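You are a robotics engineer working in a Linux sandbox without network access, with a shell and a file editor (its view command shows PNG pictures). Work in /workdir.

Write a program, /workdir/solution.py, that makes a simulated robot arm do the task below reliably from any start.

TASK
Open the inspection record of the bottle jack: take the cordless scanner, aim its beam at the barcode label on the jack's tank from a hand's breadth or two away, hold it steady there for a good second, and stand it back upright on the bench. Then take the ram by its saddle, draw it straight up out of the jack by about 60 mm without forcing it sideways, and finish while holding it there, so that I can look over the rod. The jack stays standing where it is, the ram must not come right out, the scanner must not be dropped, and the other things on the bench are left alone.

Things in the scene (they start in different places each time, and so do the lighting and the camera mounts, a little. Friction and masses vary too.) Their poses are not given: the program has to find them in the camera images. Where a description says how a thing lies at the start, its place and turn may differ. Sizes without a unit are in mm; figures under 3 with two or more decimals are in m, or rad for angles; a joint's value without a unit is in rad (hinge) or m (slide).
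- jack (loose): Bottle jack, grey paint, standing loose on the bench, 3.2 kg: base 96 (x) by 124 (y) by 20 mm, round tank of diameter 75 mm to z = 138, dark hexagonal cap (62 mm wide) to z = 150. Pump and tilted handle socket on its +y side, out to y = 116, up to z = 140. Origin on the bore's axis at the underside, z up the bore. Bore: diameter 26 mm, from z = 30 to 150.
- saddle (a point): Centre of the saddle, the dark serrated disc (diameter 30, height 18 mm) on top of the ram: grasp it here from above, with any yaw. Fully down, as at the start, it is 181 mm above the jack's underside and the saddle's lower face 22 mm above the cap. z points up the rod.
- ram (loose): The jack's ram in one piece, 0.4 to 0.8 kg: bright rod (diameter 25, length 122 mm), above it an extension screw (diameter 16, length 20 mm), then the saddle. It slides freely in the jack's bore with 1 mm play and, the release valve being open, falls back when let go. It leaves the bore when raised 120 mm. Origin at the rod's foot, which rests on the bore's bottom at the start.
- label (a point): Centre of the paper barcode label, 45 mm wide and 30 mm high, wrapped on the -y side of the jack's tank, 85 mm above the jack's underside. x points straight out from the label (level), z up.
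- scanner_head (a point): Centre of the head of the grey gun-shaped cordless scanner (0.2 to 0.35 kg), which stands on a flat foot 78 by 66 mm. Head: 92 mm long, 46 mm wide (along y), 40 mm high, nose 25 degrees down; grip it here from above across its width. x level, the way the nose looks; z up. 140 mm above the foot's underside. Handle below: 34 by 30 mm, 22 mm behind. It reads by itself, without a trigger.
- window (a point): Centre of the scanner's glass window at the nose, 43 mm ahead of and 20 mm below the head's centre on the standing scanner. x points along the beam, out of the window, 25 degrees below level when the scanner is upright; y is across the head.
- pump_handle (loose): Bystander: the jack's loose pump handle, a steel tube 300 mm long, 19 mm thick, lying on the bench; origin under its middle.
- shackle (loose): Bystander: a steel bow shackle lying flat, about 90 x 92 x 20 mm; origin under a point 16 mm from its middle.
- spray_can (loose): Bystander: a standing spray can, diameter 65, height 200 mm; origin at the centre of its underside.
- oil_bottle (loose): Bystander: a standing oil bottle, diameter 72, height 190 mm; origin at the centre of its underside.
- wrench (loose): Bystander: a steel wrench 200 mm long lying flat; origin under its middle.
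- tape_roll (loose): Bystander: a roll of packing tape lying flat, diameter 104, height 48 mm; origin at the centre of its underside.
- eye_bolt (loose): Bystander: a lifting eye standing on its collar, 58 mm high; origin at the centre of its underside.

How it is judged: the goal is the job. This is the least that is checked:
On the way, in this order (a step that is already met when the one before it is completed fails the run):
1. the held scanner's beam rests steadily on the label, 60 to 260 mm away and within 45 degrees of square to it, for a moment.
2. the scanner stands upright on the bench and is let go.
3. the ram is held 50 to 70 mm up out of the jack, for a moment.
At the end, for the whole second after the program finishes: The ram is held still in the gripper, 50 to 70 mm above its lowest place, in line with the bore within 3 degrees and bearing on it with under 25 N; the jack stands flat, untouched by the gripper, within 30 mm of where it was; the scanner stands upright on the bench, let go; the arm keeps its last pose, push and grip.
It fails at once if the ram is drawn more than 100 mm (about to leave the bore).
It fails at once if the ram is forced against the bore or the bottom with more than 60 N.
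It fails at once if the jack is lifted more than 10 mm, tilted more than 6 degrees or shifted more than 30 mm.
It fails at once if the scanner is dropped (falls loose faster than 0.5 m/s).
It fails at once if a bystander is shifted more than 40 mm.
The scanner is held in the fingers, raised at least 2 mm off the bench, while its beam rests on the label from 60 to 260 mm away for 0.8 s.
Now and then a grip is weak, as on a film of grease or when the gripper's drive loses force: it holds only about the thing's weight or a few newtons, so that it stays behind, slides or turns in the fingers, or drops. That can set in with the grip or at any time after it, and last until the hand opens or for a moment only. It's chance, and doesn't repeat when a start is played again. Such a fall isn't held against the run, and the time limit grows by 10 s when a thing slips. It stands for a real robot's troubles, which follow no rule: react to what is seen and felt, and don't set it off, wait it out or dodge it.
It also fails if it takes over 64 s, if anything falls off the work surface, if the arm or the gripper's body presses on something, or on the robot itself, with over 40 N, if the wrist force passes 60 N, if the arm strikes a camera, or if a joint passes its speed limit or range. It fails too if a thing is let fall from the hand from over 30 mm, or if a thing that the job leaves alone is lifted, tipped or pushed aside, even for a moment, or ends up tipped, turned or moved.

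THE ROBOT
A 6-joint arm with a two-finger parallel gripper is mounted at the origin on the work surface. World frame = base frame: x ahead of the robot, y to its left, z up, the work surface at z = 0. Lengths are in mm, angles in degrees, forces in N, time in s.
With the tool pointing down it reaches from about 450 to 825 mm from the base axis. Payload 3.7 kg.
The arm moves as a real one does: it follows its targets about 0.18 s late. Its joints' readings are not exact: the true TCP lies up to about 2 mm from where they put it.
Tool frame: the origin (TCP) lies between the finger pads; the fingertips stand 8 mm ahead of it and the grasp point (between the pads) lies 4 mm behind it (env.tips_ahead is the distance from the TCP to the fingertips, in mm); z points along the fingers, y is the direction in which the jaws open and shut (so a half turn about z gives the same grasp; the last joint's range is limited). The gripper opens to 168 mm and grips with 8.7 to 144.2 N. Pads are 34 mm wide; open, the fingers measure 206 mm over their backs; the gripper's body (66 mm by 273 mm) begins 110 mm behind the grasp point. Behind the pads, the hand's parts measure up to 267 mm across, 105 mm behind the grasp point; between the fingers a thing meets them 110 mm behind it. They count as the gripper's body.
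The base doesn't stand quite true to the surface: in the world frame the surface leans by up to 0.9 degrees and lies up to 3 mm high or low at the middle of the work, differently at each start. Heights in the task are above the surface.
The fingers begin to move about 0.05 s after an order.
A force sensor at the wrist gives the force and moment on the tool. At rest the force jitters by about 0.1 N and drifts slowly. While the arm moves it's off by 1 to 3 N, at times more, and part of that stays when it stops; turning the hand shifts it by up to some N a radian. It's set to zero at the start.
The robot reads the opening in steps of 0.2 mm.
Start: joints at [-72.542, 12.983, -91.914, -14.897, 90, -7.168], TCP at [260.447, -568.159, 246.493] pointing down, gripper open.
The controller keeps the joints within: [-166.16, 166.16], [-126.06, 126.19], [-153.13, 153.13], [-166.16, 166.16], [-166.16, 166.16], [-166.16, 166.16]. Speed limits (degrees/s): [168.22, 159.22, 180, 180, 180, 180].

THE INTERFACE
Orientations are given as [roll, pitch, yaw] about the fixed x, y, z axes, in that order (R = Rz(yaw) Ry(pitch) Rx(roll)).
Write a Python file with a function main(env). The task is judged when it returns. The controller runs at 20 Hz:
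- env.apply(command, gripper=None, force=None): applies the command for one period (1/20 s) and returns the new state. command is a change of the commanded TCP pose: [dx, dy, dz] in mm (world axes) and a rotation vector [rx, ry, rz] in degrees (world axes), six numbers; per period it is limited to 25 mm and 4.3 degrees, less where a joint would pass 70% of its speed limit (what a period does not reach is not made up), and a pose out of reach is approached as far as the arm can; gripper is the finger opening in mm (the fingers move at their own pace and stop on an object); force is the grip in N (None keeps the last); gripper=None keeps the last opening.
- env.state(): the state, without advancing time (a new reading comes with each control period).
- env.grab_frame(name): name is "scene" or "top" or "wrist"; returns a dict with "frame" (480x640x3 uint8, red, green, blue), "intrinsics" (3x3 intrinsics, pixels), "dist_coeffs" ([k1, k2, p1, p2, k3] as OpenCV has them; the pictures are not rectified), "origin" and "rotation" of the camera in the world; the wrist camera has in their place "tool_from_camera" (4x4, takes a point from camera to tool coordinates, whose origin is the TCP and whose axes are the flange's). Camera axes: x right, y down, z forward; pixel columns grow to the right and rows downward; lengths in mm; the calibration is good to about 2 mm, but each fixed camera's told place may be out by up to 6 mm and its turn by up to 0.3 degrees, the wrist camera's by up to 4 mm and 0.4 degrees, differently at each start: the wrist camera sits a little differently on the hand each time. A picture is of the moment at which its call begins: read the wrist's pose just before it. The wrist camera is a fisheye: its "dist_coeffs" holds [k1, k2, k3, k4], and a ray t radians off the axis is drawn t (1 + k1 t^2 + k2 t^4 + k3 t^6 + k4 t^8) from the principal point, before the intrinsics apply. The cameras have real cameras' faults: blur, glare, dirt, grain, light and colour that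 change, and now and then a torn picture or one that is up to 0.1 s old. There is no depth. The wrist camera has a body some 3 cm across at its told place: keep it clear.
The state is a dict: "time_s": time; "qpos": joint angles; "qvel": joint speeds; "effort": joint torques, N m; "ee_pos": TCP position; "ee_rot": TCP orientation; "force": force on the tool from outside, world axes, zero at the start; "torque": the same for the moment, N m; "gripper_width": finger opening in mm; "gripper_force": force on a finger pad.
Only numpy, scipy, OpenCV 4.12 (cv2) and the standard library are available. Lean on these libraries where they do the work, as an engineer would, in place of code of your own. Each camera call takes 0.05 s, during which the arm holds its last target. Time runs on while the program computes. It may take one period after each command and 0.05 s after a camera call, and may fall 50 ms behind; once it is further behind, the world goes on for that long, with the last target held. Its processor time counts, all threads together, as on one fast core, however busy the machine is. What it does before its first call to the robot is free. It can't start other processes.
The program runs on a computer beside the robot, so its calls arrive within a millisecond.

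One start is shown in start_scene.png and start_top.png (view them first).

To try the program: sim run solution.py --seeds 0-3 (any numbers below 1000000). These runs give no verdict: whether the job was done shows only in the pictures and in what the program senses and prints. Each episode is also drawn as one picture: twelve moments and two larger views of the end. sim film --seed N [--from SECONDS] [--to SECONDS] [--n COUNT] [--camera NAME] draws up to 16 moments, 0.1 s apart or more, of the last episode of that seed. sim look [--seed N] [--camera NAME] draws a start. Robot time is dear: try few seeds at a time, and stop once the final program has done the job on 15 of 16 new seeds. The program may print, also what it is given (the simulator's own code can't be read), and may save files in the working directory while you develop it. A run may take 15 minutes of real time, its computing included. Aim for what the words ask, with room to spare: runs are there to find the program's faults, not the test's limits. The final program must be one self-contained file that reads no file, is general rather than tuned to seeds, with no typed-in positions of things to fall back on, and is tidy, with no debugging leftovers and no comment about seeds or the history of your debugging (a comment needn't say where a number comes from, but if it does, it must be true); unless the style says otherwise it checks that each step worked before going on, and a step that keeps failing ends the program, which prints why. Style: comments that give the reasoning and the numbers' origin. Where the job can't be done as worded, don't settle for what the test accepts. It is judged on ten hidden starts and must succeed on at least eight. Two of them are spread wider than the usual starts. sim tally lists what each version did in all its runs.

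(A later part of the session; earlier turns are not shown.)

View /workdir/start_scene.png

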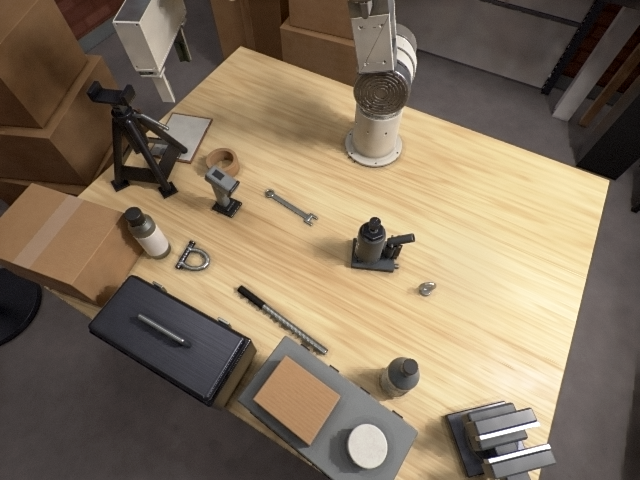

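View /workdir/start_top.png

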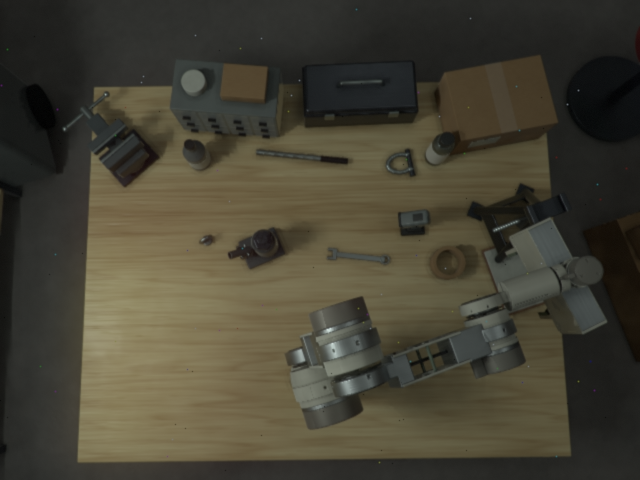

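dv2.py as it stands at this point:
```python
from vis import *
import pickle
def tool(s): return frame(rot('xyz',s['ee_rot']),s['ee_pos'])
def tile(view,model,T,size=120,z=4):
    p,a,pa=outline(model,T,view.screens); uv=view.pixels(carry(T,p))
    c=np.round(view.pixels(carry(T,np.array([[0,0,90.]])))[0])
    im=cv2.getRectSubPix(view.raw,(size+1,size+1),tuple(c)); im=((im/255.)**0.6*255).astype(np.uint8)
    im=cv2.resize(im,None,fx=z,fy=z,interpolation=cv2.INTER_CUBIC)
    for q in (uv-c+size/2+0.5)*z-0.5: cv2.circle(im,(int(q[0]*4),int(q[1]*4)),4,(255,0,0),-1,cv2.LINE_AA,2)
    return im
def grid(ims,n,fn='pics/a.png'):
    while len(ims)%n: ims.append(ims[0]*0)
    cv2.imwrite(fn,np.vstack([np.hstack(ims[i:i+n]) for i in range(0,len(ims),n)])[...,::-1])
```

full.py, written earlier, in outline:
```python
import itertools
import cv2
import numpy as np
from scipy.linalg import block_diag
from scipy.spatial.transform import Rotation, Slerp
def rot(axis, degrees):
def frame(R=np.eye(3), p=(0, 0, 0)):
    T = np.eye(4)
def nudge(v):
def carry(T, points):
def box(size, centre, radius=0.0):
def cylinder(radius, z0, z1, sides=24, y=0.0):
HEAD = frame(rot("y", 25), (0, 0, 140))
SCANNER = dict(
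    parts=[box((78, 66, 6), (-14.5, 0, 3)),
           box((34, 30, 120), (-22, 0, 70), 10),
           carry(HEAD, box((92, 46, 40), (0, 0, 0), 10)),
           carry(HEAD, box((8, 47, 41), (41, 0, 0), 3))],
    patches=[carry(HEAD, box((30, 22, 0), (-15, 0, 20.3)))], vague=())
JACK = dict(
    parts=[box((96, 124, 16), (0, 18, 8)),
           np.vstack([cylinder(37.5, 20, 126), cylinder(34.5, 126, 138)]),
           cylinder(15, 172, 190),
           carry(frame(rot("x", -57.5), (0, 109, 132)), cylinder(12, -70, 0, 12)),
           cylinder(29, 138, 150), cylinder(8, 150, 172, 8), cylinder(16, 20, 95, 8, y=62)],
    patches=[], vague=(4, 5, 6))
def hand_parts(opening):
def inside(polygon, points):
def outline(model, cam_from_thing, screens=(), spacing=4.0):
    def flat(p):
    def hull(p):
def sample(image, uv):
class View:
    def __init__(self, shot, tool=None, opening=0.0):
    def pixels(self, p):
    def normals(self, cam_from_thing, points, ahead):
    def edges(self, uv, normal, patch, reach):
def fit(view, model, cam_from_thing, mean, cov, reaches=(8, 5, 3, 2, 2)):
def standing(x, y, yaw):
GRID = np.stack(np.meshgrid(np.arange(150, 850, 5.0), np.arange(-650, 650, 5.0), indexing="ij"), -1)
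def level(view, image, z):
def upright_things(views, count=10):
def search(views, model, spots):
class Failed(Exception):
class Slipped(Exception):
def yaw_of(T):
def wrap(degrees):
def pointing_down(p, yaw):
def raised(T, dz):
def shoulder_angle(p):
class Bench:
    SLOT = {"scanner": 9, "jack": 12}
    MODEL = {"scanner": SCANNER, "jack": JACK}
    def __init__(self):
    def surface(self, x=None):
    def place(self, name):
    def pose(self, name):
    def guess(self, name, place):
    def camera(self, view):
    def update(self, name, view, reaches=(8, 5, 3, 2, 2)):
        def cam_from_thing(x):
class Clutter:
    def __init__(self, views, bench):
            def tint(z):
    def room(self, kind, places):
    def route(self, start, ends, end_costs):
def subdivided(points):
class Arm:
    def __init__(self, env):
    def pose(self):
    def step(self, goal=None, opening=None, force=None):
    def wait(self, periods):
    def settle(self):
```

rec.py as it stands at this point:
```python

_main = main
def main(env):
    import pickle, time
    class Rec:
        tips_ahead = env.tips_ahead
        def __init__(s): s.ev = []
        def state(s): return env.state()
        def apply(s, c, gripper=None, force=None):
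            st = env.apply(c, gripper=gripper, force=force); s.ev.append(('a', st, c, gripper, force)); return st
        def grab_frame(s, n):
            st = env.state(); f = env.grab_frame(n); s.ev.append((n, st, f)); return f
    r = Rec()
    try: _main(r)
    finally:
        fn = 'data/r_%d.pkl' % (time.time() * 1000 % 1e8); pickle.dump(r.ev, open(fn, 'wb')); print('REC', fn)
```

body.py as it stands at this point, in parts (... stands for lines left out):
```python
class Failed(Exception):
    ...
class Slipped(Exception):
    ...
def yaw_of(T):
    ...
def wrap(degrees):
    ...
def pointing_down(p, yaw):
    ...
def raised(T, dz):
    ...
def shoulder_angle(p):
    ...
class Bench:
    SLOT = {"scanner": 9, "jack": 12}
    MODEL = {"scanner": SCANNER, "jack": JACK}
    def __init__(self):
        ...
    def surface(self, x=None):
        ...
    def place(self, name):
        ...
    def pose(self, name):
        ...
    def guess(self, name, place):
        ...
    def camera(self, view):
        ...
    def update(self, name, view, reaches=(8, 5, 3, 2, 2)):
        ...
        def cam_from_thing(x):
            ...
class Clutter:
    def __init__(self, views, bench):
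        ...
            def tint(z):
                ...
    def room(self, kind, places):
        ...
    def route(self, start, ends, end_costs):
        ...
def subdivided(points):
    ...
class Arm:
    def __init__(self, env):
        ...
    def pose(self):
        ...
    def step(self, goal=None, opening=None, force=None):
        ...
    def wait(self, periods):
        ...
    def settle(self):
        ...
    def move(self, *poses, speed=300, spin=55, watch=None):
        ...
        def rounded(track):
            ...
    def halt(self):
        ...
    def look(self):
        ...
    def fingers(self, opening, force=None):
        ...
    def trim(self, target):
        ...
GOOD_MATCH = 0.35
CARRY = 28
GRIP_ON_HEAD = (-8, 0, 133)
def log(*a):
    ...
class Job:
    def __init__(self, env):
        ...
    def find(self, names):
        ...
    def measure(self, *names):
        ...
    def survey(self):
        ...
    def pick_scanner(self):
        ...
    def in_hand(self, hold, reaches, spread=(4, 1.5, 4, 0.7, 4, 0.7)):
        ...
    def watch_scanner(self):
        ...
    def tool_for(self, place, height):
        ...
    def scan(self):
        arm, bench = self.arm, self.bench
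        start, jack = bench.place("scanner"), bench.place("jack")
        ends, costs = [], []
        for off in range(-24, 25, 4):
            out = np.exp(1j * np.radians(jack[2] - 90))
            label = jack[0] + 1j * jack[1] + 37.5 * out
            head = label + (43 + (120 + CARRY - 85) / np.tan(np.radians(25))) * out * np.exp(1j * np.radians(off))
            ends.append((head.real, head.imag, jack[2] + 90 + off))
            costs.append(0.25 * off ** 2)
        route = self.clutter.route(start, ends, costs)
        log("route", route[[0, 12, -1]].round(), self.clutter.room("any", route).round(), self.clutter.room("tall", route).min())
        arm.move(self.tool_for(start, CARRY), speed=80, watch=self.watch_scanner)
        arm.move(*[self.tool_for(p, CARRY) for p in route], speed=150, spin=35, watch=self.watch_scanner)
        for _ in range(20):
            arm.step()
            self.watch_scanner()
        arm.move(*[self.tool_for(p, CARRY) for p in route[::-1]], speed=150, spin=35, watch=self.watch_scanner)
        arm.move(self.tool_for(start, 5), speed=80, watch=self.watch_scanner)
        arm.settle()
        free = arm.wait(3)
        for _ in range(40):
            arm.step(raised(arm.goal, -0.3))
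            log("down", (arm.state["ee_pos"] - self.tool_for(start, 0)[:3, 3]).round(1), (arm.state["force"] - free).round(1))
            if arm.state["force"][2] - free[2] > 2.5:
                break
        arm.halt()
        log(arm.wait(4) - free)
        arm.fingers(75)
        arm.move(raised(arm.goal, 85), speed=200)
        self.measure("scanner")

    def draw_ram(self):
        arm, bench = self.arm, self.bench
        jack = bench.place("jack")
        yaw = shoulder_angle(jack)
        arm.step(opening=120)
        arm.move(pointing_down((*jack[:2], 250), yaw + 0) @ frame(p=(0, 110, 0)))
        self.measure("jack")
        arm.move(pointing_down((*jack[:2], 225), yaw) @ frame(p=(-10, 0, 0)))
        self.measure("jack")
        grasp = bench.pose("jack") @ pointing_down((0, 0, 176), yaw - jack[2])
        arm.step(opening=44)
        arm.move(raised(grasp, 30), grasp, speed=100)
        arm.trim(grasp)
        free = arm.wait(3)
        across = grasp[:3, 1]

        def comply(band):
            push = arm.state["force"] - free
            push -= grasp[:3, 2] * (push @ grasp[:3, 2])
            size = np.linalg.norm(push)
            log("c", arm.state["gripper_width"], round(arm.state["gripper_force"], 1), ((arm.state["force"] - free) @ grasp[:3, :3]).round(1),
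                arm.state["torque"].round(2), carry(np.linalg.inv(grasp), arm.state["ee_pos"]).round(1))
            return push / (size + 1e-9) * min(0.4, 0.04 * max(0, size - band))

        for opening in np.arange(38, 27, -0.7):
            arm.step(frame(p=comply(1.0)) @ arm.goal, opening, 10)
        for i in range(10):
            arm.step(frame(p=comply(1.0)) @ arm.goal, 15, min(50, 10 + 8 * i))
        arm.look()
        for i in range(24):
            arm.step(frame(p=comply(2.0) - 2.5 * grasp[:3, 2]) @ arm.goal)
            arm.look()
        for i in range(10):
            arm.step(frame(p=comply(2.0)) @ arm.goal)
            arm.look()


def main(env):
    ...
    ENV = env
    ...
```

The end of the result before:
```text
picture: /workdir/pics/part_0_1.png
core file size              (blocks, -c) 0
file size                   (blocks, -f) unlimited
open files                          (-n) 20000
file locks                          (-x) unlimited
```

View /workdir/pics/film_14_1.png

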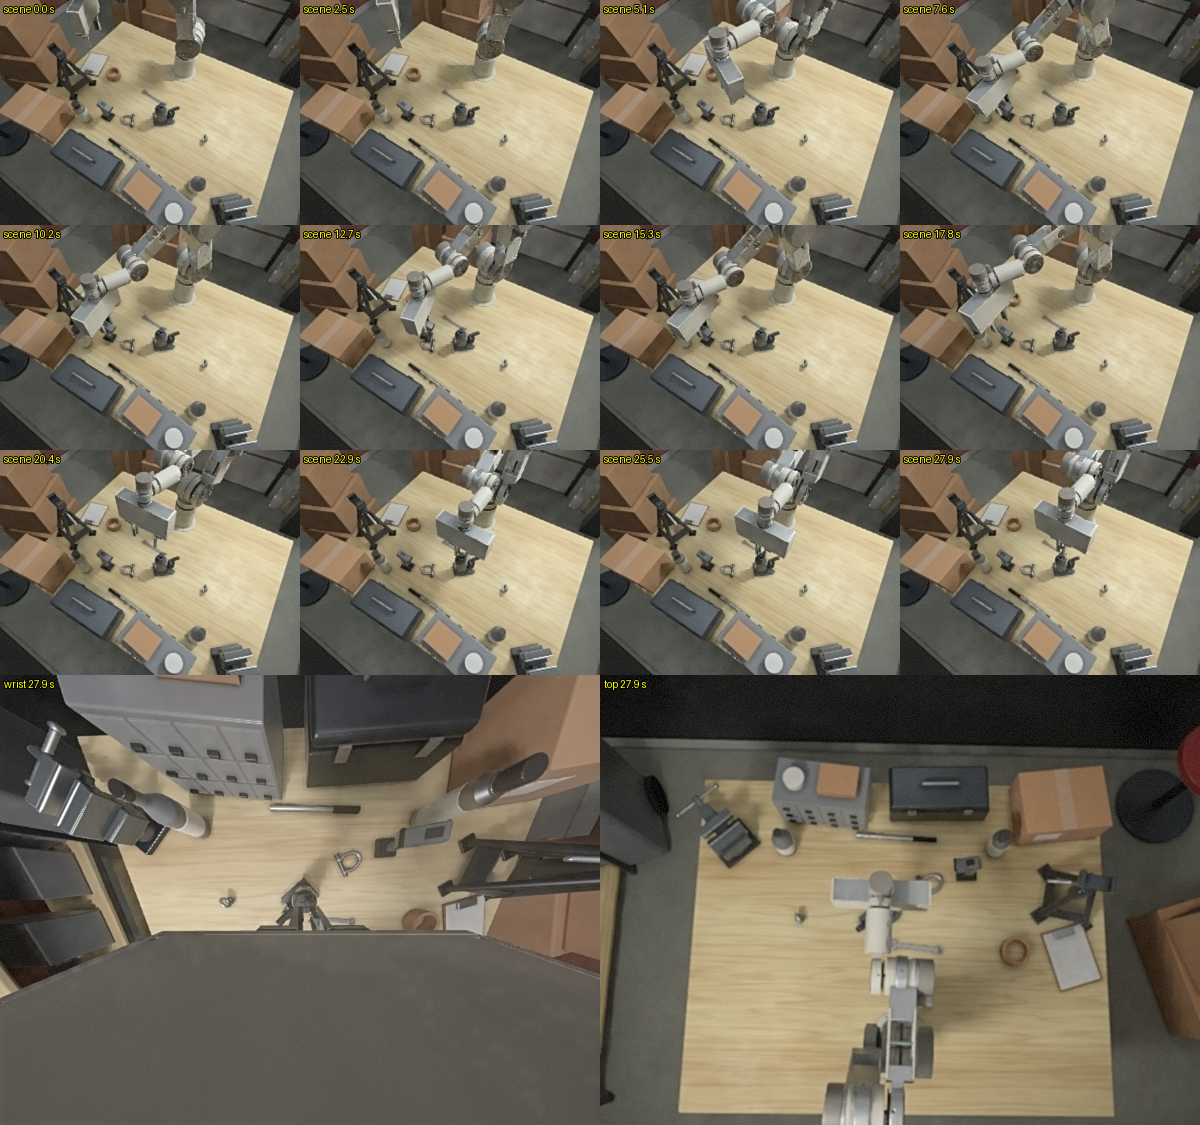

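```bash
cd /workdir; python3 - <<'E'
s=open('rec.py').read()
s=s.replace("        fn = 'data","""        r.ev = [e if e[0] == 'a' else (e[0], e[1], dict(e[2], frame=cv2.imencode('.jpg', e[2]['frame'][:340 if e[0]=='wrist' else 480], [1, 96, cv2.IMWRITE_JPEG_SAMPLING_FACTOR, cv2.IMWRITE_JPEG_SAMPLING_FACTOR_444])[1])) for e in r.ev]
        fn = 'data""")
open('rec.py','w').write(s)
s=open('body.py').read()
s=s.replace('''        for opening in np.arange(38, 27, -0.7):
            arm.step(frame(p=comply(1.0)) @ arm.goal, opening, 10)
''','''        opening = 39
        for _ in range(70):
            give = comply(0.6)
            if np.linalg.norm(give) < 0.05:
                opening -= 0.5
            arm.step(frame(p=give) @ arm.goal, opening, 10)
            if opening < 28:
                break
''').replace("0.04 * max","0.07 * max")
s=s.replace('''            log("down", (arm.state["ee_pos"] - self.tool_for(start, 0)[:3, 3]).round(1), (arm.state["force"] - free).round(1))\n''','')
open('body.py','w').write(s)
E
cat >> dv2.py <<'E'
def load(fn):
    ev=pickle.load(open(fn,'rb'))
    for e in ev:
        if e[0]!='a':
            im=cv2.imdecode(e[2]['frame'],1); e[2]['frame']=np.vstack([im,np.zeros((480-len(im),640,3),np.uint8)])
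    return ev
E
cat vis.py body.py > full.py; cat full.py rec.py > dev.py;  sim run dev.py --seeds 7-9 > o.txt; awk '$2=="w"{if(n++%6)next} $2=="c"{if(m++%3)next} {print}' o.txt | cut -c1-170
```

```text
seed 7: ran (33.82 s, 1.32 s of it while the program computed)
  peaks (forces smoothed over 0.04 s; joint_speed as a share of its limit): {'wrist_N': 7.85, 'joint_speed': 0.25}
  printed:
    1.11 {'scanner': array([   0.65,  630.  , -300.  ,   80.  ]), 'jack': array([  0.69, 525.  , 200.  ,   0.  ])}
    1.11 fit scanner False 0.8 [   0.      0.      0.      0.      0.      0.     -0.18    0.11    0.03  626.16 -300.88   74.07    0.      0.      0.  ]
    1.11 fit scanner False 0.81 [   0.      0.      0.      0.      0.      0.     -0.76    0.35   -0.23  627.61 -302.31   74.16    0.      0.      0.  ]
    1.11 fit jack False 0.86 [   0.      0.      0.      0.      0.      0.     -0.89    0.39   -0.17  627.17 -302.12   74.19  523.15  200.3     0.62]
    1.11 fit jack False 0.92 [   0.      0.      0.      0.      0.      0.     -1.75    0.37   -0.33  628.27 -302.51   74.15  524.47  199.76    0.76]
    4.21 fit scanner True 0.91 [  -0.1     0.51    1.07    0.17   -0.09    0.05   -1.14    0.34   -0.19  630.09 -303.54   74.6   523.84  199.61    0.8 ]
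    4.21 fit jack True 1.0 [   0.39    0.09    1.27    0.2    -0.07    0.1    -1.      0.34   -0.18  630.25 -304.23   74.6   522.74  202.24    0.89]
    6.87 fit scanner True 0.85 [  -1.21   -0.15    1.84    0.31   -0.15    0.11   -0.64    0.39   -0.27  631.33 -301.43   74.61  524.42  203.46    0.87]
    8.47 before [ 0.2 -0.4 -0.2] [-0.03  0.01 -0.02]
    9.27 gripped 46.031000000000006 [-0.4 -0.8  0. ]
    9.4 route [[ 631. -301.   75.]
     [ 542. -181.   87.]
     [ 552.  -10.   99.]] [  4.   4.  11.  15.  24.  28.  26.  25.  26.  30.  35.  41.  45.  49.  51.  52.  52.  53.  54.  60.  66.  73.  82.  92. 105.] 3.5791016
    9.5 w 0.76 [ 0.2 -0.2 -0.7] [-0.1 -0.1  0. ] 46.031000000000006 29.9 [-0.4 -0.6  0. ] [-0.04  0.09  0.  ]
    10.1 w 0.88 [-0.6 -0.3 -1.7] [-0.1 -1.7  0. ] 46.031000000000006 29.9 [ 0.1 -0.6 -2.7] [-0.06  0.06  0.01]
    10.7 w 0.88 [-0.7 -0.2 -1.3] [-0.1 -1.7  0. ] 46.031000000000006 29.9 [-1.7  0.8 -1.8] [-0.03  0.16  0.02]
    11.3 w 0.82 [-0.7 -0.3 -1.4] [-0.1 -1.7  0. ] 46.031000000000006 29.9 [-2.  -0.  -2.4] [ 0.    0.13 -0.01]
    11.9 w 0.77 [-0.5 -0.3 -2.1] [-0.1 -1.8 -0.1] 46.031000000000006 29.9 [ 0.5  0.7 -4.3] [ 0.05  0.07 -0.01]
    12.5 w 0.71 [-0.9 -0.3 -1.3] [-0.1 -1.6 -0.2] 46.031000000000006 29.9 [-0.1  0.4 -2. ] [ 0.11 -0.02 -0.01]
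    13.1 w 0.78 [-1.  -0.3 -1.5] [-0.1 -1.5 -0.2] 46.031000000000006 29.9 [ 0.1 -0.1 -3.1] [-0.08  0.05  0.  ]
    13.7 w 0.78 [-0.9 -0.3 -1.6] [-0.1 -1.6 -0.2] 46.031000000000006 29.9 [ 0.1 -0.4 -3. ] [-0.1   0.03 -0.  ]
    14.3 w 0.78 [-0.9 -0.4 -1.6] [-0.2 -1.6 -0.2] 46.031000000000006 29.9 [ 0.3 -0.2 -3. ] [-0.09  0.02  0.01]
    14.9 w 0.77 [-0.9 -0.3 -1.5] [-0.1 -1.6 -0.2] 46.031000000000006 29.9 [ 1.2  0.6 -2.7] [-0.   -0.02  0.  ]
    15.5 w 0.76 [-0.6 -0.3 -2.1] [-0.1 -1.7 -0.2] 46.031000000000006 29.9 [-0.1  0.5 -4.3] [-0.2   0.11  0.  ]
    16.1 w 0.84 [-0.6 -0.3 -2. ] [-0.1 -1.7 -0.1] 46.031000000000006 29.9 [-1.3 -1.6 -1.4] [-0.22  0.05 -0.01]
    16.7 w 0.83 [-0.8 -0.2 -1.2] [-0.1 -1.6 -0. ] 46.031000000000006 29.9 [ 1.1 -0.2 -1.6] [-0.19 -0.01 -0.02]
    17.3 w 0.88 [-0.6 -0.3 -1.5] [-0.1 -1.7 -0. ] 46.031000000000006 29.9 [ 0.6 -0.9 -2.8] [-0.11  0.02  0.  ]
    19.45 [-0.8   0.7   5.83]
    20.95 fit scanner True 0.78 [  -1.24   -0.39    1.89    0.32   -0.18    0.1    -0.5     0.4    -0.27  631.64 -300.98   74.64  524.7   203.6     0.87]
    23.9 fit jack True 0.94 [  -1.28   -0.57    2.2     0.35   -0.17    0.14   -0.29    0.43   -0.24  631.51 -301.18   74.62  525.25  201.88    0.96]
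    25.0 fit jack True 0.95 [  -1.13   -0.73    2.5     0.35   -0.19    0.18   -0.11    0.47   -0.25  631.46 -301.17   74.59  525.94  201.24    0.92]
    26.65 c 44.103 0.0 [ 0.1 -0.  -0. ] [-0.02  0.05  0.02] [-0.1  0.4  0.6]
    26.8 c 39.042 0.0 [ 0.  -0.1  0.2] [-0.02  0.04  0.02] [-0.2  0.3  0.6]
    26.95 c 36.873000000000005 0.0 [0.  0.1 0.2] [-0.01  0.04  0.  ] [-0.2  0.   0.6]
    27.1 c 35.186 0.0 [-0.1  0.2  0.2] [-0.02  0.03  0.02] [-0.2 -0.   0.6]
    27.25 c 33.74 0.1 [ 0.2  0.2 -0. ] [-0.09  0.01  0.02] [-0.2 -0.   0.6]
    27.4 c 32.294000000000004 1.7 [-0.   3.6 -0.4] [-0.93 -0.14 -0.01] [-0.2  0.3  0.6]
    27.55 c 32.053 1.9 [-0.2  3.8 -1.2] [-1.04 -0.14 -0.  ] [-0.2  0.3  0.6]
    27.7 c 32.053 0.9 [-0.   1.8 -1.7] [-0.49 -0.08  0.  ] [-0.2  0.5  0.7]
    27.85 c 32.053 0.1 [ 0.1  0.4 -0.3] [-0.1   0.01  0.02] [-0.4  0.6  1. ]
    28.0 c 30.848 0.8 [-0.1  1.7 -0.7] [-0.46 -0.08  0.01] [-0.4  1.1  1.1]
    28.15 c 30.125 0.7 [-0.3  1.6 -0.2] [-0.4  -0.03  0.01] [-0.4  1.4  1. ]
    28.3 c 29.643 6.2 [0.5 0.1 1.6] [-0.08 -0.04  0.03] [-0.5  1.6  1. ]
    28.45 c 29.643 10.0 [-0.3 -0.1  3. ] [0.07 0.01 0.02] [-0.5  1.7  1. ]
    28.6 c 29.402 26.0 [-0.  -0.2  4.3] [0.12 0.04 0.01] [-0.5  1.7  1. ]
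    28.75 c 28.92 50.0 [ 0.  -0.1  5.2] [0.07 0.02 0.01] [-0.5  1.8  0.9]
    28.9 c 28.92 50.0 [-0.   0.   5.9] [-0.02  0.02  0.03] [-0.6  1.8  1. ]
    29.2 c 28.92 50.0 [1.4 0.6 7.7] [-0.03 -0.47  0.  ] [-1.1  1.9  0.8]
    29.5 c 28.92 50.0 [ 0.3 -0.7  5.4] [-0.04  0.02  0.03] [-0.5  1.9 -7. ]
    29.8 c 28.92 50.0 [0.  0.1 6.3] [-0.02  0.04  0.03] [ -0.4   1.9 -14.5]
    30.1 c 28.92 50.0 [ 0.3 -0.5  5.8] [-0.02  0.07  0.02] [ -0.4   1.9 -22. ]
    30.4 c 28.92 50.0 [-0.4  0.4  6.4] [-0.    0.06  0.03] [ -0.3   1.9 -29.6]
    30.7 c 28.92 50.0 [ 0.4 -0.5  6.1] [-0.02  0.07  0.01] [ -0.3   1.9 -37. ]
    31.0 c 28.92 50.0 [-0.1  0.3  6.4] [ 0.    0.04 -0.  ] [ -0.4   2.  -44.5]
    31.3 c 28.92 50.0 [-0.4 -0.   5.9] [-0.01  0.06  0.02] [ -0.4   1.9 -52. ]
    31.6 c 28.92 50.0 [ 0.  -0.2  5.8] [-0.01  0.07  0.02] [ -0.1   2.  -58.9]
    31.9 c 28.92 50.0 [-0.  -0.1  6.1] [-0.02  0.04  0.  ] [ -0.4   2.  -59.2]
    32.2 c 28.92 50.0 [-0.2 -0.1  6.1] [-0.01  0.06 -0.  ] [ -0.3   1.9 -59.4]
    REC data/r_22945232.pkl
seed 8: ran (32.95 s, 1.45 s of it while the program computed)
  peaks (forces smoothed over 0.04 s; joint_speed as a share of its limit): {'wrist_N': 11.27, 'joint_speed': 0.24}
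  printed:
    1.06 {'scanner': array([   0.65,  360.  , -245.  ,   80.  ]), 'jack': array([  0.58, 455.  , 165.  ,  40.  ])}
    1.06 fit scanner False 0.6 [   0.      0.      0.      0.      0.      0.     -0.68   -0.03    0.19  362.07 -249.49   71.43    0.      0.      0.  ]
    1.06 fit scanner False 0.94 [   0.      0.      0.      0.      0.      0.     -1.17   -0.03   -0.04  360.52 -250.26   72.15    0.      0.      0.  ]
    1.06 fit jack False 0.77 [   0.      0.      0.      0.      0.      0.     -2.3    -0.37    0.14  359.84 -251.65   72.07  453.09  163.31   31.86]
    1.12 fit jack False 0.87 [   0.      0.      0.      0.      0.      0.     -2.8    -0.28    0.03  360.24 -251.52   72.09  451.59  162.18   31.65]
    4.07 fit scanner True 0.86 [   0.73   -1.01    1.2     0.16    0.05   -0.01   -1.85   -0.23    0.17  358.07 -247.43   72.19  451.24  162.41   31.67]
    4.07 fit jack True 0.86 [   1.03   -1.52    0.42    0.21    0.01   -0.03   -2.29   -0.26    0.18  358.8  -248.12   72.25  448.01  164.43   31.5 ]
    6.64 fit scanner True 0.95 [  -0.22   -2.38    0.57    0.18   -0.15   -0.02   -1.98   -0.2     0.26  359.91 -245.16   72.45  449.14  166.42   31.51]
    8.29 before [-0.7  1.2 -0. ] [0.03 0.   0.04]
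    9.09 gripped 46.031000000000006 [-0.4  1.4 -0.3]
    9.22 route [[ 360. -245.   72.]
     [ 450. -237.   93.]
     [ 540.  -29.  114.]] [17. 27. 36. 40. 43. 47. 50. 49. 46. 42. 37. 32. 26. 23. 21. 26. 33. 42. 52. 62. 71. 78. 85. 87. 90.] 17.430948
    9.42 w 0.93 [ 0.3 -0.1 -0.7] [ 0.  -0.1 -0. ] 46.031000000000006 29.9 [0.3 0.9 0.3] [-0.22 -0.39  0.05]
    10.02 w 0.92 [-0.1  0.  -0.2] [-0.1 -0.  -0.2] 46.031000000000006 29.9 [-0.7  1.4 -2. ] [0.05 0.03 0.04]
    10.62 w 0.89 [0.  0.1 1.4] [-0.1 -0.1 -0.1] 46.031000000000006 29.9 [-0.9  1.  -2.1] [-0.05 -0.14  0.03]
    11.22 w 0.9 [-0.3  0.1  1.5] [-0.1 -0.1 -0.3] 46.031000000000006 29.9 [ 0.5  1.3 -2.5] [ 0.11 -0.06  0.04]
    11.82 w 0.88 [-0.4  0.1  1.6] [-0.1 -0.1 -0.3] 46.031000000000006 29.9 [ 0.3  1.3 -1.4] [ 0.14 -0.03 -0.  ]
    12.42 w 0.9 [-0.3  0.1  1.5] [-0.1 -0.1 -0.2] 46.031000000000006 29.9 [ 0.4  1.3 -2. ] [ 0.2  -0.02  0.01]
    13.02 w 0.91 [-0.1  0.1  1. ] [-0.1 -0.1 -0.2] 46.031000000000006 29.9 [ 0.3  0.1 -2.5] [ 0.02 -0.    0.02]
    13.62 w 0.91 [-0.   0.1  1. ] [-0.1 -0.1 -0.2] 46.031000000000006 29.9 [ 0.   0.2 -2.7] [ 0.03  0.04 -0.01]
    14.22 w 0.9 [-0.1  0.1  1.1] [-0.1 -0.1 -0.2] 46.031000000000006 29.9 [ 0.1  0.2 -2.7] [ 0.03  0.02 -0.01]
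    14.82 w 0.91 [-0.   0.1  0.9] [-0.1 -0.2 -0.2] 46.031000000000006 29.9 [ 0.8  1.5 -3.4] [ 0.11 -0.06 -0.  ]
    15.42 w 0.88 [-0.3  0.1  1.6] [-0.1 -0.1 -0.2] 46.031000000000006 29.9 [-0.3  0.4 -3.5] [-0.06  0.07 -0.01]
    16.02 w 0.89 [-0.3  0.1  1.7] [-0.1 -0.1 -0.3] 46.031000000000006 29.9 [-0.8 -1.8 -4.2] [-0.08  0.08 -0.  ]
    16.62 w 0.9 [-0.   0.1  0.7] [-0.1 -0.1 -0.3] 46.031000000000006 29.9 [-2.  -2.  -3.3] [-0.04  0.11  0.01]
    17.22 w 0.9 [-0.3  0.1  0.5] [-0.1  0.  -0.2] 46.031000000000006 29.9 [-1.2  2.4 -1.2] [0.14 0.09 0.04]
    19.02 [-1.87  1.37  9.96]
    20.57 fit scanner True 0.96 [   0.14   -2.21    0.59    0.18   -0.19   -0.03   -2.01   -0.14    0.26  359.71 -245.17   72.51  449.01  166.54   31.51]
    23.52 fit jack True 0.87 [   0.38   -2.12    0.88    0.2    -0.2    -0.04   -1.86   -0.12    0.25  359.63 -245.1    72.52  448.47  166.07   31.46]
    24.62 fit jack True 0.89 [   0.49   -2.05    0.73    0.23   -0.22   -0.07   -1.95   -0.18    0.22  359.73 -245.34   72.53  448.38  165.47   31.45]
    26.32 c 44.103 0.0 [ 0.1  0.1 -0. ] [ 0.02 -0.01 -0.03] [-0.1 -0.1  0.4]
    26.47 c 38.078 0.0 [ 0.   0.1 -0.1] [ 0.01 -0.02 -0.02] [-0.2 -0.   0.4]
    26.62 c 36.391 0.0 [0.1 0.1 0. ] [ 0.03 -0.01 -0.03] [-0.2 -0.   0.5]
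    26.77 c 34.704 0.0 [-0.1  0.1  0.1] [ 0.02 -0.02 -0.02] [-0.2 -0.   0.5]
    26.92 c 33.258 0.0 [-0.1 -0.1 -0.1] [ 0.01 -0.01 -0.02] [-0.2 -0.   0.5]
    27.07 c 31.812 0.0 [0.1 0.1 0. ] [ 0.01 -0.03 -0.02] [-0.2 -0.   0.5]
    27.22 c 30.366 0.4 [ 0.1  1.  -0.4] [-0.19 -0.07 -0.02] [-0.2  0.1  0.5]
    27.37 c 29.643 10.0 [ 0.   1.  -0.7] [-0.25 -0.06 -0.03] [-0.2  0.3  0.5]
    27.52 c 29.402 18.0 [ 0.2  1.2 -0.9] [-0.26 -0.06 -0.02] [-0.2  0.3  0.5]
    27.67 c 29.160999999999998 42.0 [-0.1  1.3 -0.8] [-0.33 -0.08 -0.02] [-0.2  0.3  0.5]
    27.82 c 28.92 50.0 [ 0.2  1.5 -0.9] [-0.36 -0.09 -0.03] [-0.2  0.3  0.5]
    28.07 c 28.92 50.0 [-0.   1.  -0.8] [-0.29 -0.06 -0.02] [-0.2  0.2  0.5]
    28.37 c 28.92 50.0 [2.8 2.1 7.2] [-0.19 -1.05 -0.03] [-1.2  0.6 -3. ]
    28.67 c 28.92 50.0 [0.6 0.8 5.9] [-0.1  -0.04 -0.03] [ -0.2   0.3 -11.6]
    28.97 c 28.92 50.0 [0.5 0.8 6.1] [-0.11  0.04 -0.02] [  0.1   0.4 -19.5]
    29.27 c 28.92 50.0 [-0.8 -0.2  5.9] [-0.11  0.06 -0.03] [  0.2   0.4 -27.1]
    29.57 c 28.92 50.0 [-0.5  0.6  6.4] [-0.11  0.06 -0.04] [  0.3   0.5 -34.7]
    29.87 c 28.92 50.0 [-0.4  0.6  5.8] [-0.09  0.05 -0.02] [  0.3   0.4 -42.2]
    30.17 c 28.92 50.0 [-0.1 -0.1  5.5] [-0.03  0.05 -0.01] [  0.3   0.5 -49.7]
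    30.47 c 28.92 50.0 [-0.5  0.2  5.4] [-0.03  0.06 -0.04] [  0.3   0.5 -57.1]
    30.77 c 28.92 50.0 [0.1 0.2 5.7] [-0.02  0.02 -0.01] [  0.2   0.6 -59.4]
    31.07 c 28.92 50.0 [-0.   0.3  5.9] [-0.02  0.02 -0.04] [  0.2   0.6 -59.5]
    REC data/r_22943491.pkl
seed 9: ran (34.98 s, 1.18 s of it while the program computed)
  peaks (forces smoothed over 0.04 s; joint_speed as a share of its limit): {'wrist_N': 8.57, 'joint_speed': 0.24}
  printed:
    1.12 {'scanner': array([   0.63,  335.  , -350.  ,   60.  ]), 'jack': array([  0.59, 545.  , 120.  ,  40.  ])}
    1.12 fit scanner False 0.72 [   0.      0.      0.      0.      0.      0.     -0.52    0.08    0.2   328.6  -352.8    58.63    0.      0.      0.  ]
    1.12 fit scanner False 0.79 [   0.      0.      0.      0.      0.      0.     -0.78   -0.16    0.19  331.55 -351.42   58.93    0.      0.      0.  ]
    1.12 fit jack False 0.85 [   0.      0.      0.      0.      0.      0.     -1.9    -0.45    0.46  330.48 -352.09   58.86  537.24  115.41   31.04]
    1.12 fit jack False 0.89 [   0.      0.      0.      0.      0.      0.     -2.39   -0.41    0.39  330.72 -352.18   58.87  538.84  114.92   30.86]
    3.87 fit scanner True 0.95 [  -0.84    0.16    0.67    0.03   -0.2     0.     -2.07   -0.53    0.48  329.82 -356.73   59.19  538.49  114.36   30.9 ]
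    3.87 fit jack True 0.83 [  -1.26    0.03    0.48    0.03   -0.2     0.05   -2.19   -0.52    0.47  329.81 -356.55   59.17  537.41  113.29   31.  ]
    6.55 fit scanner True 0.76 [  -2.38   -0.76    0.62    0.02   -0.32    0.04   -1.89   -0.5     0.51  331.59 -354.12   59.04  538.73  114.77   31.01]
    8.15 before [-0.8 -0.7 -0.3] [ 0.03 -0.02 -0.02]
    8.95 gripped 46.031000000000006 [-0.8 -0.3 -0.4]
    9.0 route [[ 332. -354.   59.]
     [ 362. -173.   80.]
     [ 592.  -92.  101.]] [30. 44. 55. 55. 49. 45. 43. 37. 32. 26. 15.  6.  0.  0.  0.  0.  0.  0. 11. 33. 53. 76. 75. 56. 44.] 0.29296875
    9.1 w 0.47 [ 0.3 -0.2 -1.1] [ 0.1 -0.   0.1] 46.031000000000006 29.9 [-0.4 -0.6 -0.6] [ 0.07 -0.18  0.02]
    9.7 w 0.81 [-0.6 -0.  -1.5] [-0.  -2.1 -0.1] 46.031000000000006 29.9 [-1.1 -0.9 -2.2] [-0.01  0.04 -0.  ]
    10.3 w 0.79 [-0.8  0.  -0.9] [-0.1 -2.  -0.1] 46.031000000000006 29.9 [-0.5  0.6 -3.8] [ 0.1   0.07 -0.03]
    10.9 w 0.78 [-0.9 -0.  -1.3] [-0.1 -2.  -0. ] 46.031000000000006 29.9 [ 0.2 -0.9 -1.4] [0.1  0.01 0.  ]
    11.5 w 0.71 [-0.9  0.  -0.9] [-0.1 -2.   0. ] 46.031000000000006 29.9 [ 0.4 -1.2 -1.7] [-0.   -0.11 -0.  ]
    12.1 w 0.81 [-1.2  0.   0.1] [-0.1 -1.9 -0.1] 46.031000000000006 29.9 [ 0.3 -1.8 -1.9] [-0.06 -0.16  0.  ]
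    12.7 w 0.8 [-1.   0.1 -0.3] [-0.1 -2.  -0. ] 46.031000000000006 29.9 [ 1.2  0.1 -2.5] [-0.05 -0.18  0.01]
    13.3 w 0.83 [-0.9  0.  -0.7] [-0.1 -2.  -0.1] 46.031000000000006 29.9 [-0.2 -1.1 -2.9] [-0.06 -0.03 -0.01]
    13.9 w 0.83 [-0.8  0.  -0.9] [-0.1 -2.  -0. ] 46.031000000000006 29.9 [-0.2 -0.5 -3.2] [-0.05 -0.02  0.  ]
    14.5 w 0.82 [-0.8  0.  -0.9] [-0.1 -2.  -0.1] 46.031000000000006 29.9 [-0.3 -0.6 -3. ] [-0.07 -0.01 -0.  ]
    15.1 w 0.82 [-0.8 -0.  -1.1] [-0.1 -2.  -0.1] 46.031000000000006 29.9 [-0.2 -0.6 -3. ] [-0.06 -0.03 -0.01]
    15.7 w 0.79 [-1.   0.1 -0.5] [-0.1 -2.  -0.1] 46.031000000000006 29.9 [-1.7 -0.3 -2.5] [-0.09  0.11 -0.02]
    16.3 w 0.82 [-1.2  0.1  0.3] [-0.1 -1.9 -0. ] 46.031000000000006 29.9 [-0.3 -0.2 -3.2] [-0.06  0.16 -0.  ]
    16.9 w 0.68 [-1.   0.1 -0.5] [-0.1 -2.  -0. ] 46.031000000000006 29.9 [-0.9 -1.1 -2.9] [-0.06  0.14 -0.  ]
    17.5 w 0.78 [-1.   0.1 -0.7] [-0.1 -2.   0. ] 46.031000000000006 29.9 [-1.5 -1.8 -1.3] [-0.16  0.09 -0.01]
    18.1 w 0.8 [-0.9  0.1 -0.6] [-0.1 -2.  -0.1] 46.031000000000006 29.9 [ 0.2 -2.8 -2.4] [-0.22  0.01  0.01]
    18.7 w 0.8 [-0.7  0.  -1.3] [-0.1 -2.1 -0.1] 46.031000000000006 29.9 [-1.  -2.  -1.6] [-0.09 -0.02 -0.01]
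    20.45 [-0.2   2.58  9.41]
    22.0 fit scanner True 0.63 [  -2.41   -1.28    0.44   -0.01   -0.32    0.02   -1.79   -0.54    0.56  332.11 -354.11   59.06  538.87  114.68   31.04]
    25.05 fit jack True 0.9 [  -2.62   -1.67    0.72   -0.05   -0.25    0.01   -1.6    -0.47    0.58  331.91 -354.05   59.09  537.63  113.92   31.03]
    26.15 fit jack True 0.83 [  -2.7    -2.19    1.06   -0.09   -0.25    0.04   -1.37   -0.4     0.53  332.02 -354.09   59.07  538.03  112.79   30.93]
    27.8 c 44.103 0.0 [ 0.   0.1 -0. ] [ 0.01 -0.03  0.  ] [-0.2 -0.1  0.7]
    27.95 c 39.042 0.0 [ 0.1 -0.   0.1] [-0.   -0.03 -0.01] [-0.2 -0.   0.7]
    28.1 c 36.873000000000005 0.0 [0.1 0.2 0.1] [ 0.   -0.04 -0.02] [-0.2 -0.1  0.7]
    28.25 c 35.186 0.0 [ 0.1 -0.2  0.2] [ 0.01 -0.04 -0.02] [-0.2 -0.1  0.7]
    28.4 c 33.74 0.0 [ 0.1 -0.1  0.4] [ 0.01 -0.02 -0.01] [-0.2 -0.1  0.7]
    28.55 c 32.294000000000004 0.5 [-0.1  1.3 -0.2] [-0.25 -0.06 -0.01] [-0.2  0.1  0.7]
    28.7 c 31.571 1.2 [-0.3  2.4 -0.9] [-0.7  -0.04 -0.03] [-0.2  0.3  0.8]
    28.85 c 31.571 1.3 [-0.2  2.6 -0.9] [-0.75 -0.04 -0.01] [-0.2  0.3  0.8]
    29.0 c 31.571 0.7 [ 0.3  1.5 -1.3] [-0.36 -0.13 -0.01] [-0.3  0.4  0.9]
    29.15 c 31.089000000000002 0.4 [ 0.3  0.9 -0.4] [-0.23 -0.11  0.01] [-0.4  0.6  1.1]
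    29.3 c 30.125 1.2 [-0.1  2.7 -1.3] [-0.69 -0.07  0.01] [-0.4  1.   1.2]
    29.45 c 30.125 0.3 [0.1 0.5 0.1] [-0.16 -0.05 -0.  ] [-0.4  1.2  1.1]
    29.6 c 29.643 10.0 [0.1 0.5 1.3] [-0.07 -0.06 -0.01] [-0.5  1.3  1.1]
    29.75 c 29.402 18.0 [-0.2  0.   2.6] [-0.01 -0.07 -0.01] [-0.5  1.4  1.1]
    29.9 c 29.160999999999998 42.0 [ 0.1 -0.1  3.8] [ 0.04 -0.05 -0.  ] [-0.5  1.5  1.1]
    30.05 c 28.92 50.0 [ 0.2 -0.2  4.9] [ 0.06 -0.06  0.  ] [-0.5  1.4  1. ]
    30.3 c 28.92 50.0 [ 0.1 -0.3  5.7] [ 0.06 -0.05 -0.02] [-0.5  1.5  1. ]
    30.6 c 28.92 50.0 [0.  0.7 6.6] [ 0.01 -0.04 -0.02] [-0.8  1.6 -3.9]
    30.9 c 28.92 50.0 [-0.1  0.2  6. ] [ 0.   -0.02 -0.01] [ -0.3   1.7 -11.8]
    31.2 c 28.92 50.0 [-0.3  0.1  6.2] [ 0.01 -0.01 -0.02] [ -0.3   1.7 -19.3]
    31.5 c 28.92 50.0 [-0.6  0.   6.1] [ 0.01 -0.01 -0.01] [ -0.3   1.8 -26.9]
    31.8 c 28.92 50.0 [-0.6 -0.5  6.4] [ 0.01 -0.01  0.  ] [ -0.2   1.7 -34.4]
    32.1 c 28.92 50.0 [ 0.5 -0.2  6.2] [-0.   -0.03 -0.  ] [ -0.3   1.6 -41.8]
    32.4 c 28.92 50.0 [-0.2 -0.3  6.6] [-0.01 -0.03 -0.02] [ -0.2   1.6 -49.4]
    32.7 c 28.92 50.0 [-0.1  0.   6.4] [-0.   -0.01 -0.03] [ -0.3   1.7 -56.9]
    33.0 c 28.92 50.0 [-0.1  0.   6.4] [ 0.01 -0.01  0.  ] [ -0.3   1.6 -59.1]
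    33.3 c 28.92 50.0 [-0.   0.2  6.6] [-0.01 -0.03 -0.01] [ -0.3   1.6 -59.2]
    REC data/r_22963309.pkl
seed 7 drawn, picture: /workdir/pics/film_17_7.png
seed 8 drawn, picture: /workdir/pics/film_17_8.png
seed 9 drawn, picture: /workdir/pics/film_17_9.png
3 run
```

```bash
cd /workdir; cat > t3.py <<'E'
from dv2 import *
import glob,sys
ims=[]
for f in sorted(glob.glob('data/r_*')):
    ev=load(f); W=[e for e in ev if e[0]=='wrist']
    sc=[e for e in W if 45<e[1]['gripper_width']<47]; rm=[e for e in W if e[1]['gripper_width']<31]
    for e in (W[1],sc[0],sc[len(sc)//2],rm[0],rm[10],rm[-1]):
        c=e[2]['frame'][205:325,285:385]; ims.append(cv2.resize(((c/255.)**.6*255).astype(np.uint8),None,fx=3.3,fy=3.3,interpolation=2))
grid(ims,6)
E
python3 t3.py
```

View /workdir/pics/a.png

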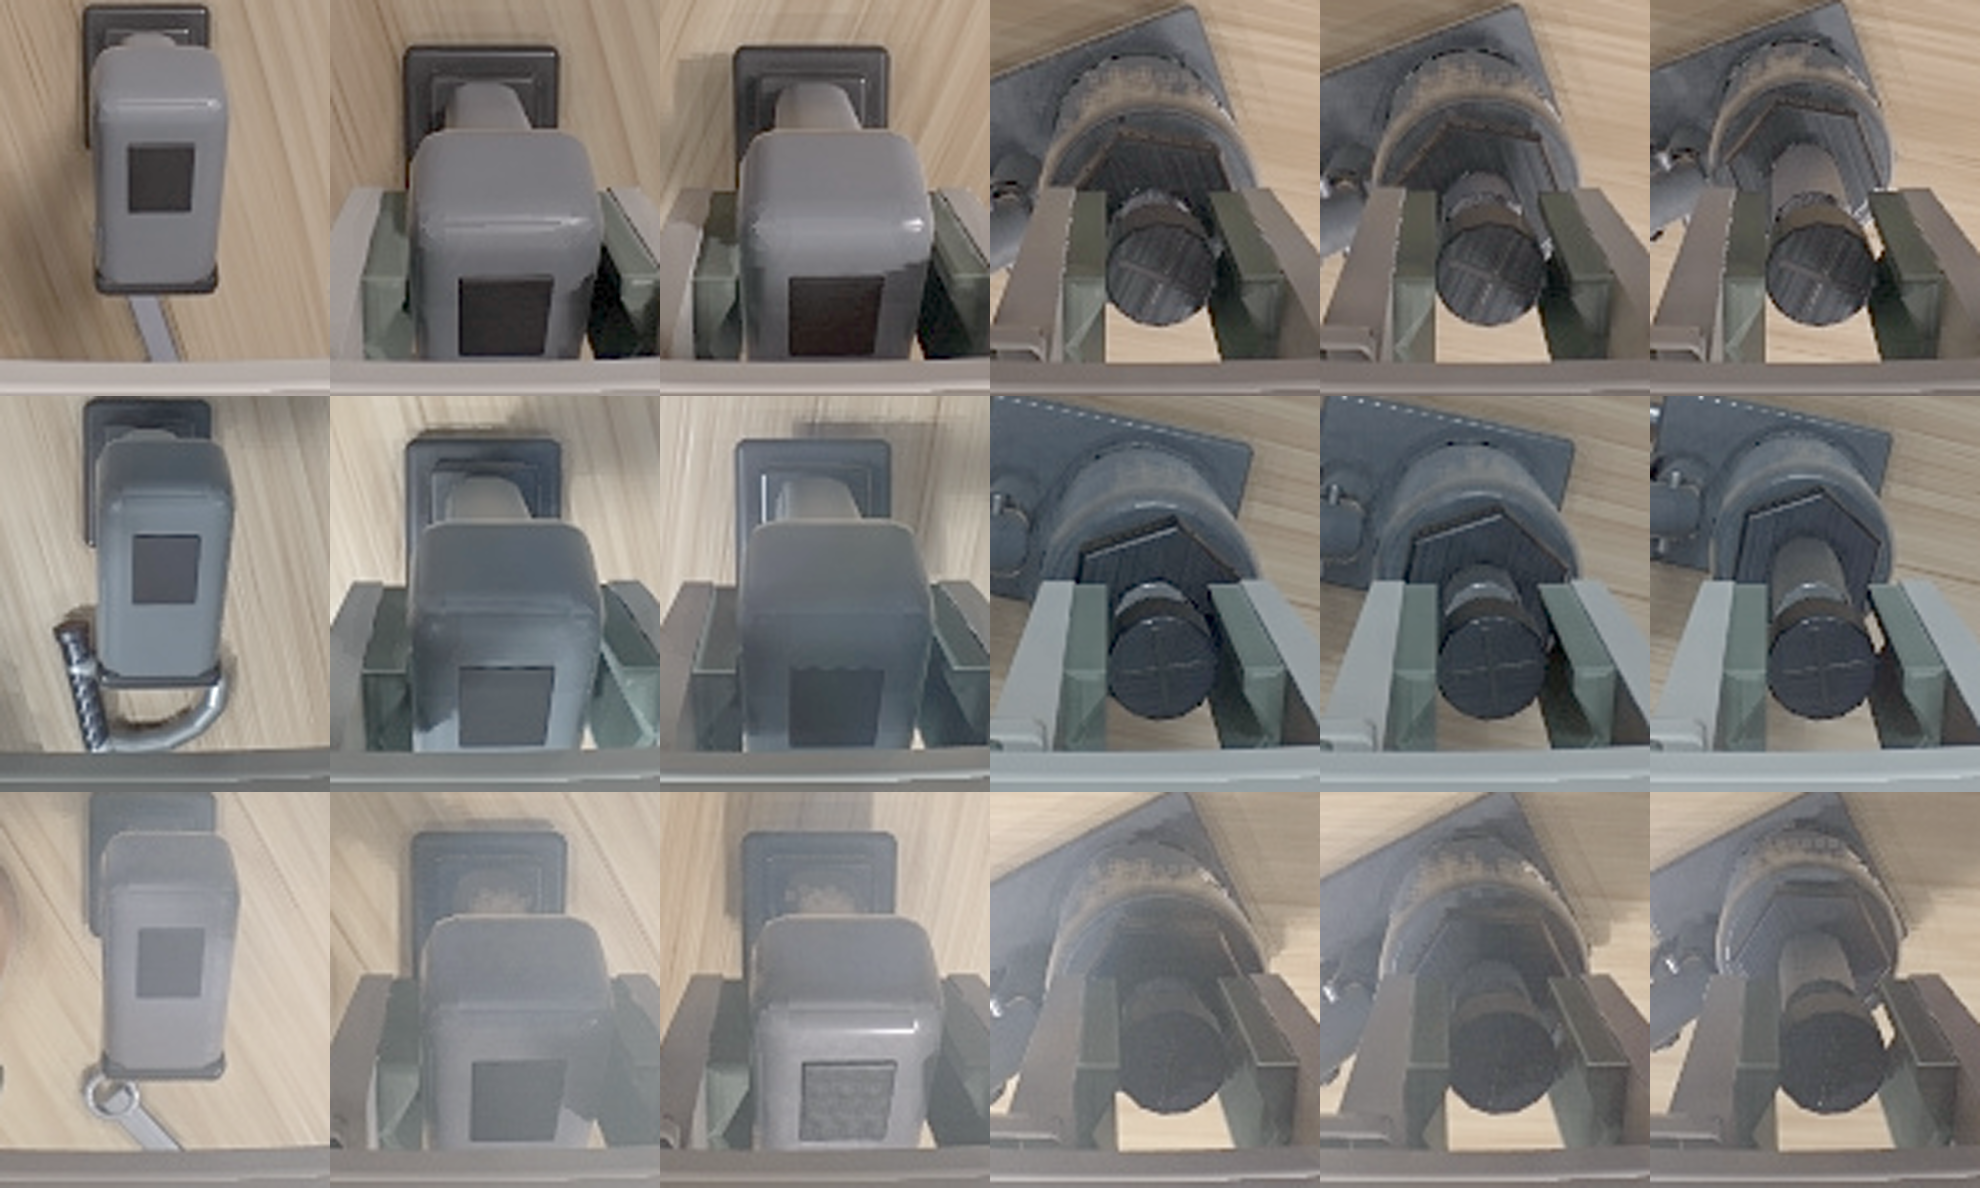

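```bash
cd /workdir; cat > t4.py <<'E'
from dv2 import load,tool,grid
import full,glob
from full import *
full.log=lambda *a:None
np.set_printoptions(suppress=True, linewidth=200, precision=2)
ims=[]
for f in sorted(glob.glob('data/r_*')):
    ev=load(f); W=[e for e in ev if e[0]=='wrist']; F=[View(e[2]) for e in ev if e[0] in('scene','top')]
    mk=lambda e:View(e[2],tool(e[1]),e[1]['gripper_width'])
    sc=[e for e in W if 45<e[1]['gripper_width']<47]; rm=[e for e in W if e[1]['gripper_width']<31]; fr=[mk(e) for e in W if e[1]['gripper_width']>60]
    sp=upright_things(F); g={n:search(F,m,sp)[0][1:] for n,m in Bench.MODEL.items()}
    for by,cal in ((18,0),(18,1),(16,1),(20,1)):
        JACK['parts'][0]=box((96,124,16),(0,by,8))
        b=Bench()
        for n in g:
            b.guess(n,g[n]); [b.update(n,v,(4,3,2)) for v in F]
        b.update('scanner',fr[0]);b.update('jack',fr[0]); 
        if not cal:
            c=Clutter(F+[fr[0]],b); ims.append(cv2.resize(np.dstack([c.gap['any']==0,c.gap['tall']==0,c.gap['tall']==0])[::-1,::-1].astype(np.uint8)*255,None,fx=3,fy=3))
        b.update('scanner',fr[1])
        if cal:
            hold=np.linalg.inv(pointing_down(GRIP_ON_HEAD,180)); v=mk(sc[len(sc)//2])
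            x,cov,m=fit(v,SCANNER,lambda x:np.linalg.inv(v.mount@nudge(x))@nudge(x[15:])@hold,np.r_[b.x,np.zeros(6)],block_diag(b.cov,np.diag(np.array([3,.2,3,.1,2,.1])**2)),(5,3,2))
            b.x,b.cov=x[:15],cov[:15,:15]
        b.update('scanner',fr[2]);b.update('jack',fr[3]);b.update('jack',fr[4])
        print(by,cal,carry(np.linalg.inv(tool(rm[-1][1]))@b.pose('jack'),np.array([0,0,236.])),b.x[:9],x[15:] if cal else '')
grid(ims,2)
E
python3 t4.py
```

View /workdir/pics/a.png

```text
18 0 [-0.3  -0.41 -0.68] [ 0.48 -1.96  0.75  0.24 -0.21 -0.05 -1.85 -0.16  0.22] 
18 1 [-0.3  -0.51 -0.74] [ 0.77 -1.92  0.74  0.24 -0.26 -0.06 -1.78 -0.16  0.19] [-0.6  -0.02  0.42 -0.05 -0.26  0.  ]
16 1 [ 0.04 -0.71 -0.89] [-0.05 -2.41  0.3   0.21 -0.11 -0.   -2.11 -0.05  0.37] [-0.49 -0.01  0.54 -0.05 -0.26  0.  ]
20 1 [-0.41 -0.1  -0.61] [ 1.26 -1.59  0.8   0.27 -0.36 -0.11 -1.53 -0.26  0.07] [-0.68 -0.02  0.26 -0.04 -0.29 -0.  ]
18 0 [ 0.42 -1.95 -0.69] [-1.17 -0.84  2.4   0.34 -0.18  0.2  -0.05  0.47 -0.23] 
18 1 [ 0.37 -1.41 -0.82] [-0.34 -0.81  2.37  0.33 -0.21  0.22  0.17  0.45 -0.23] [-1.2  -0.02  0.26 -0.02 -0.27  0.  ]
16 1 [ 0.84 -1.9  -1.16] [-1.12 -1.46  2.24  0.28 -0.1   0.26  0.    0.59 -0.21] [-1.07 -0.02  0.29 -0.01 -0.29 -0.  ]
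20 1 [-0.1  -1.26 -0.08] [ 0.21 -0.42  2.23  0.35 -0.29  0.18  0.08  0.25 -0.24] [-1.36 -0.01  0.06 -0.02 -0.25  0.  ]
18 0 [ 0.28 -1.52 -0.86] [-2.53 -2.36  1.02 -0.12 -0.27  0.05 -1.29 -0.38  0.55] 
18 1 [ 0.11 -1.46 -0.97] [-2.07 -2.17  1.06 -0.1  -0.33  0.04 -1.21 -0.37  0.52] [-0.41 -0.01 -0.31 -0.03 -0.4   0.  ]
16 1 [-0.07 -1.69 -1.09] [-2.61 -2.21  1.11 -0.11 -0.22  0.02 -1.21 -0.27  0.64] [-0.29 -0.01 -0.11 -0.03 -0.4   0.  ]
20 1 [ 0.11 -1.48 -0.93] [-1.5  -1.89  1.06 -0.08 -0.43  0.03 -1.11 -0.49  0.4 ] [-0.51 -0.02 -0.65 -0.03 -0.41  0.  ]
```

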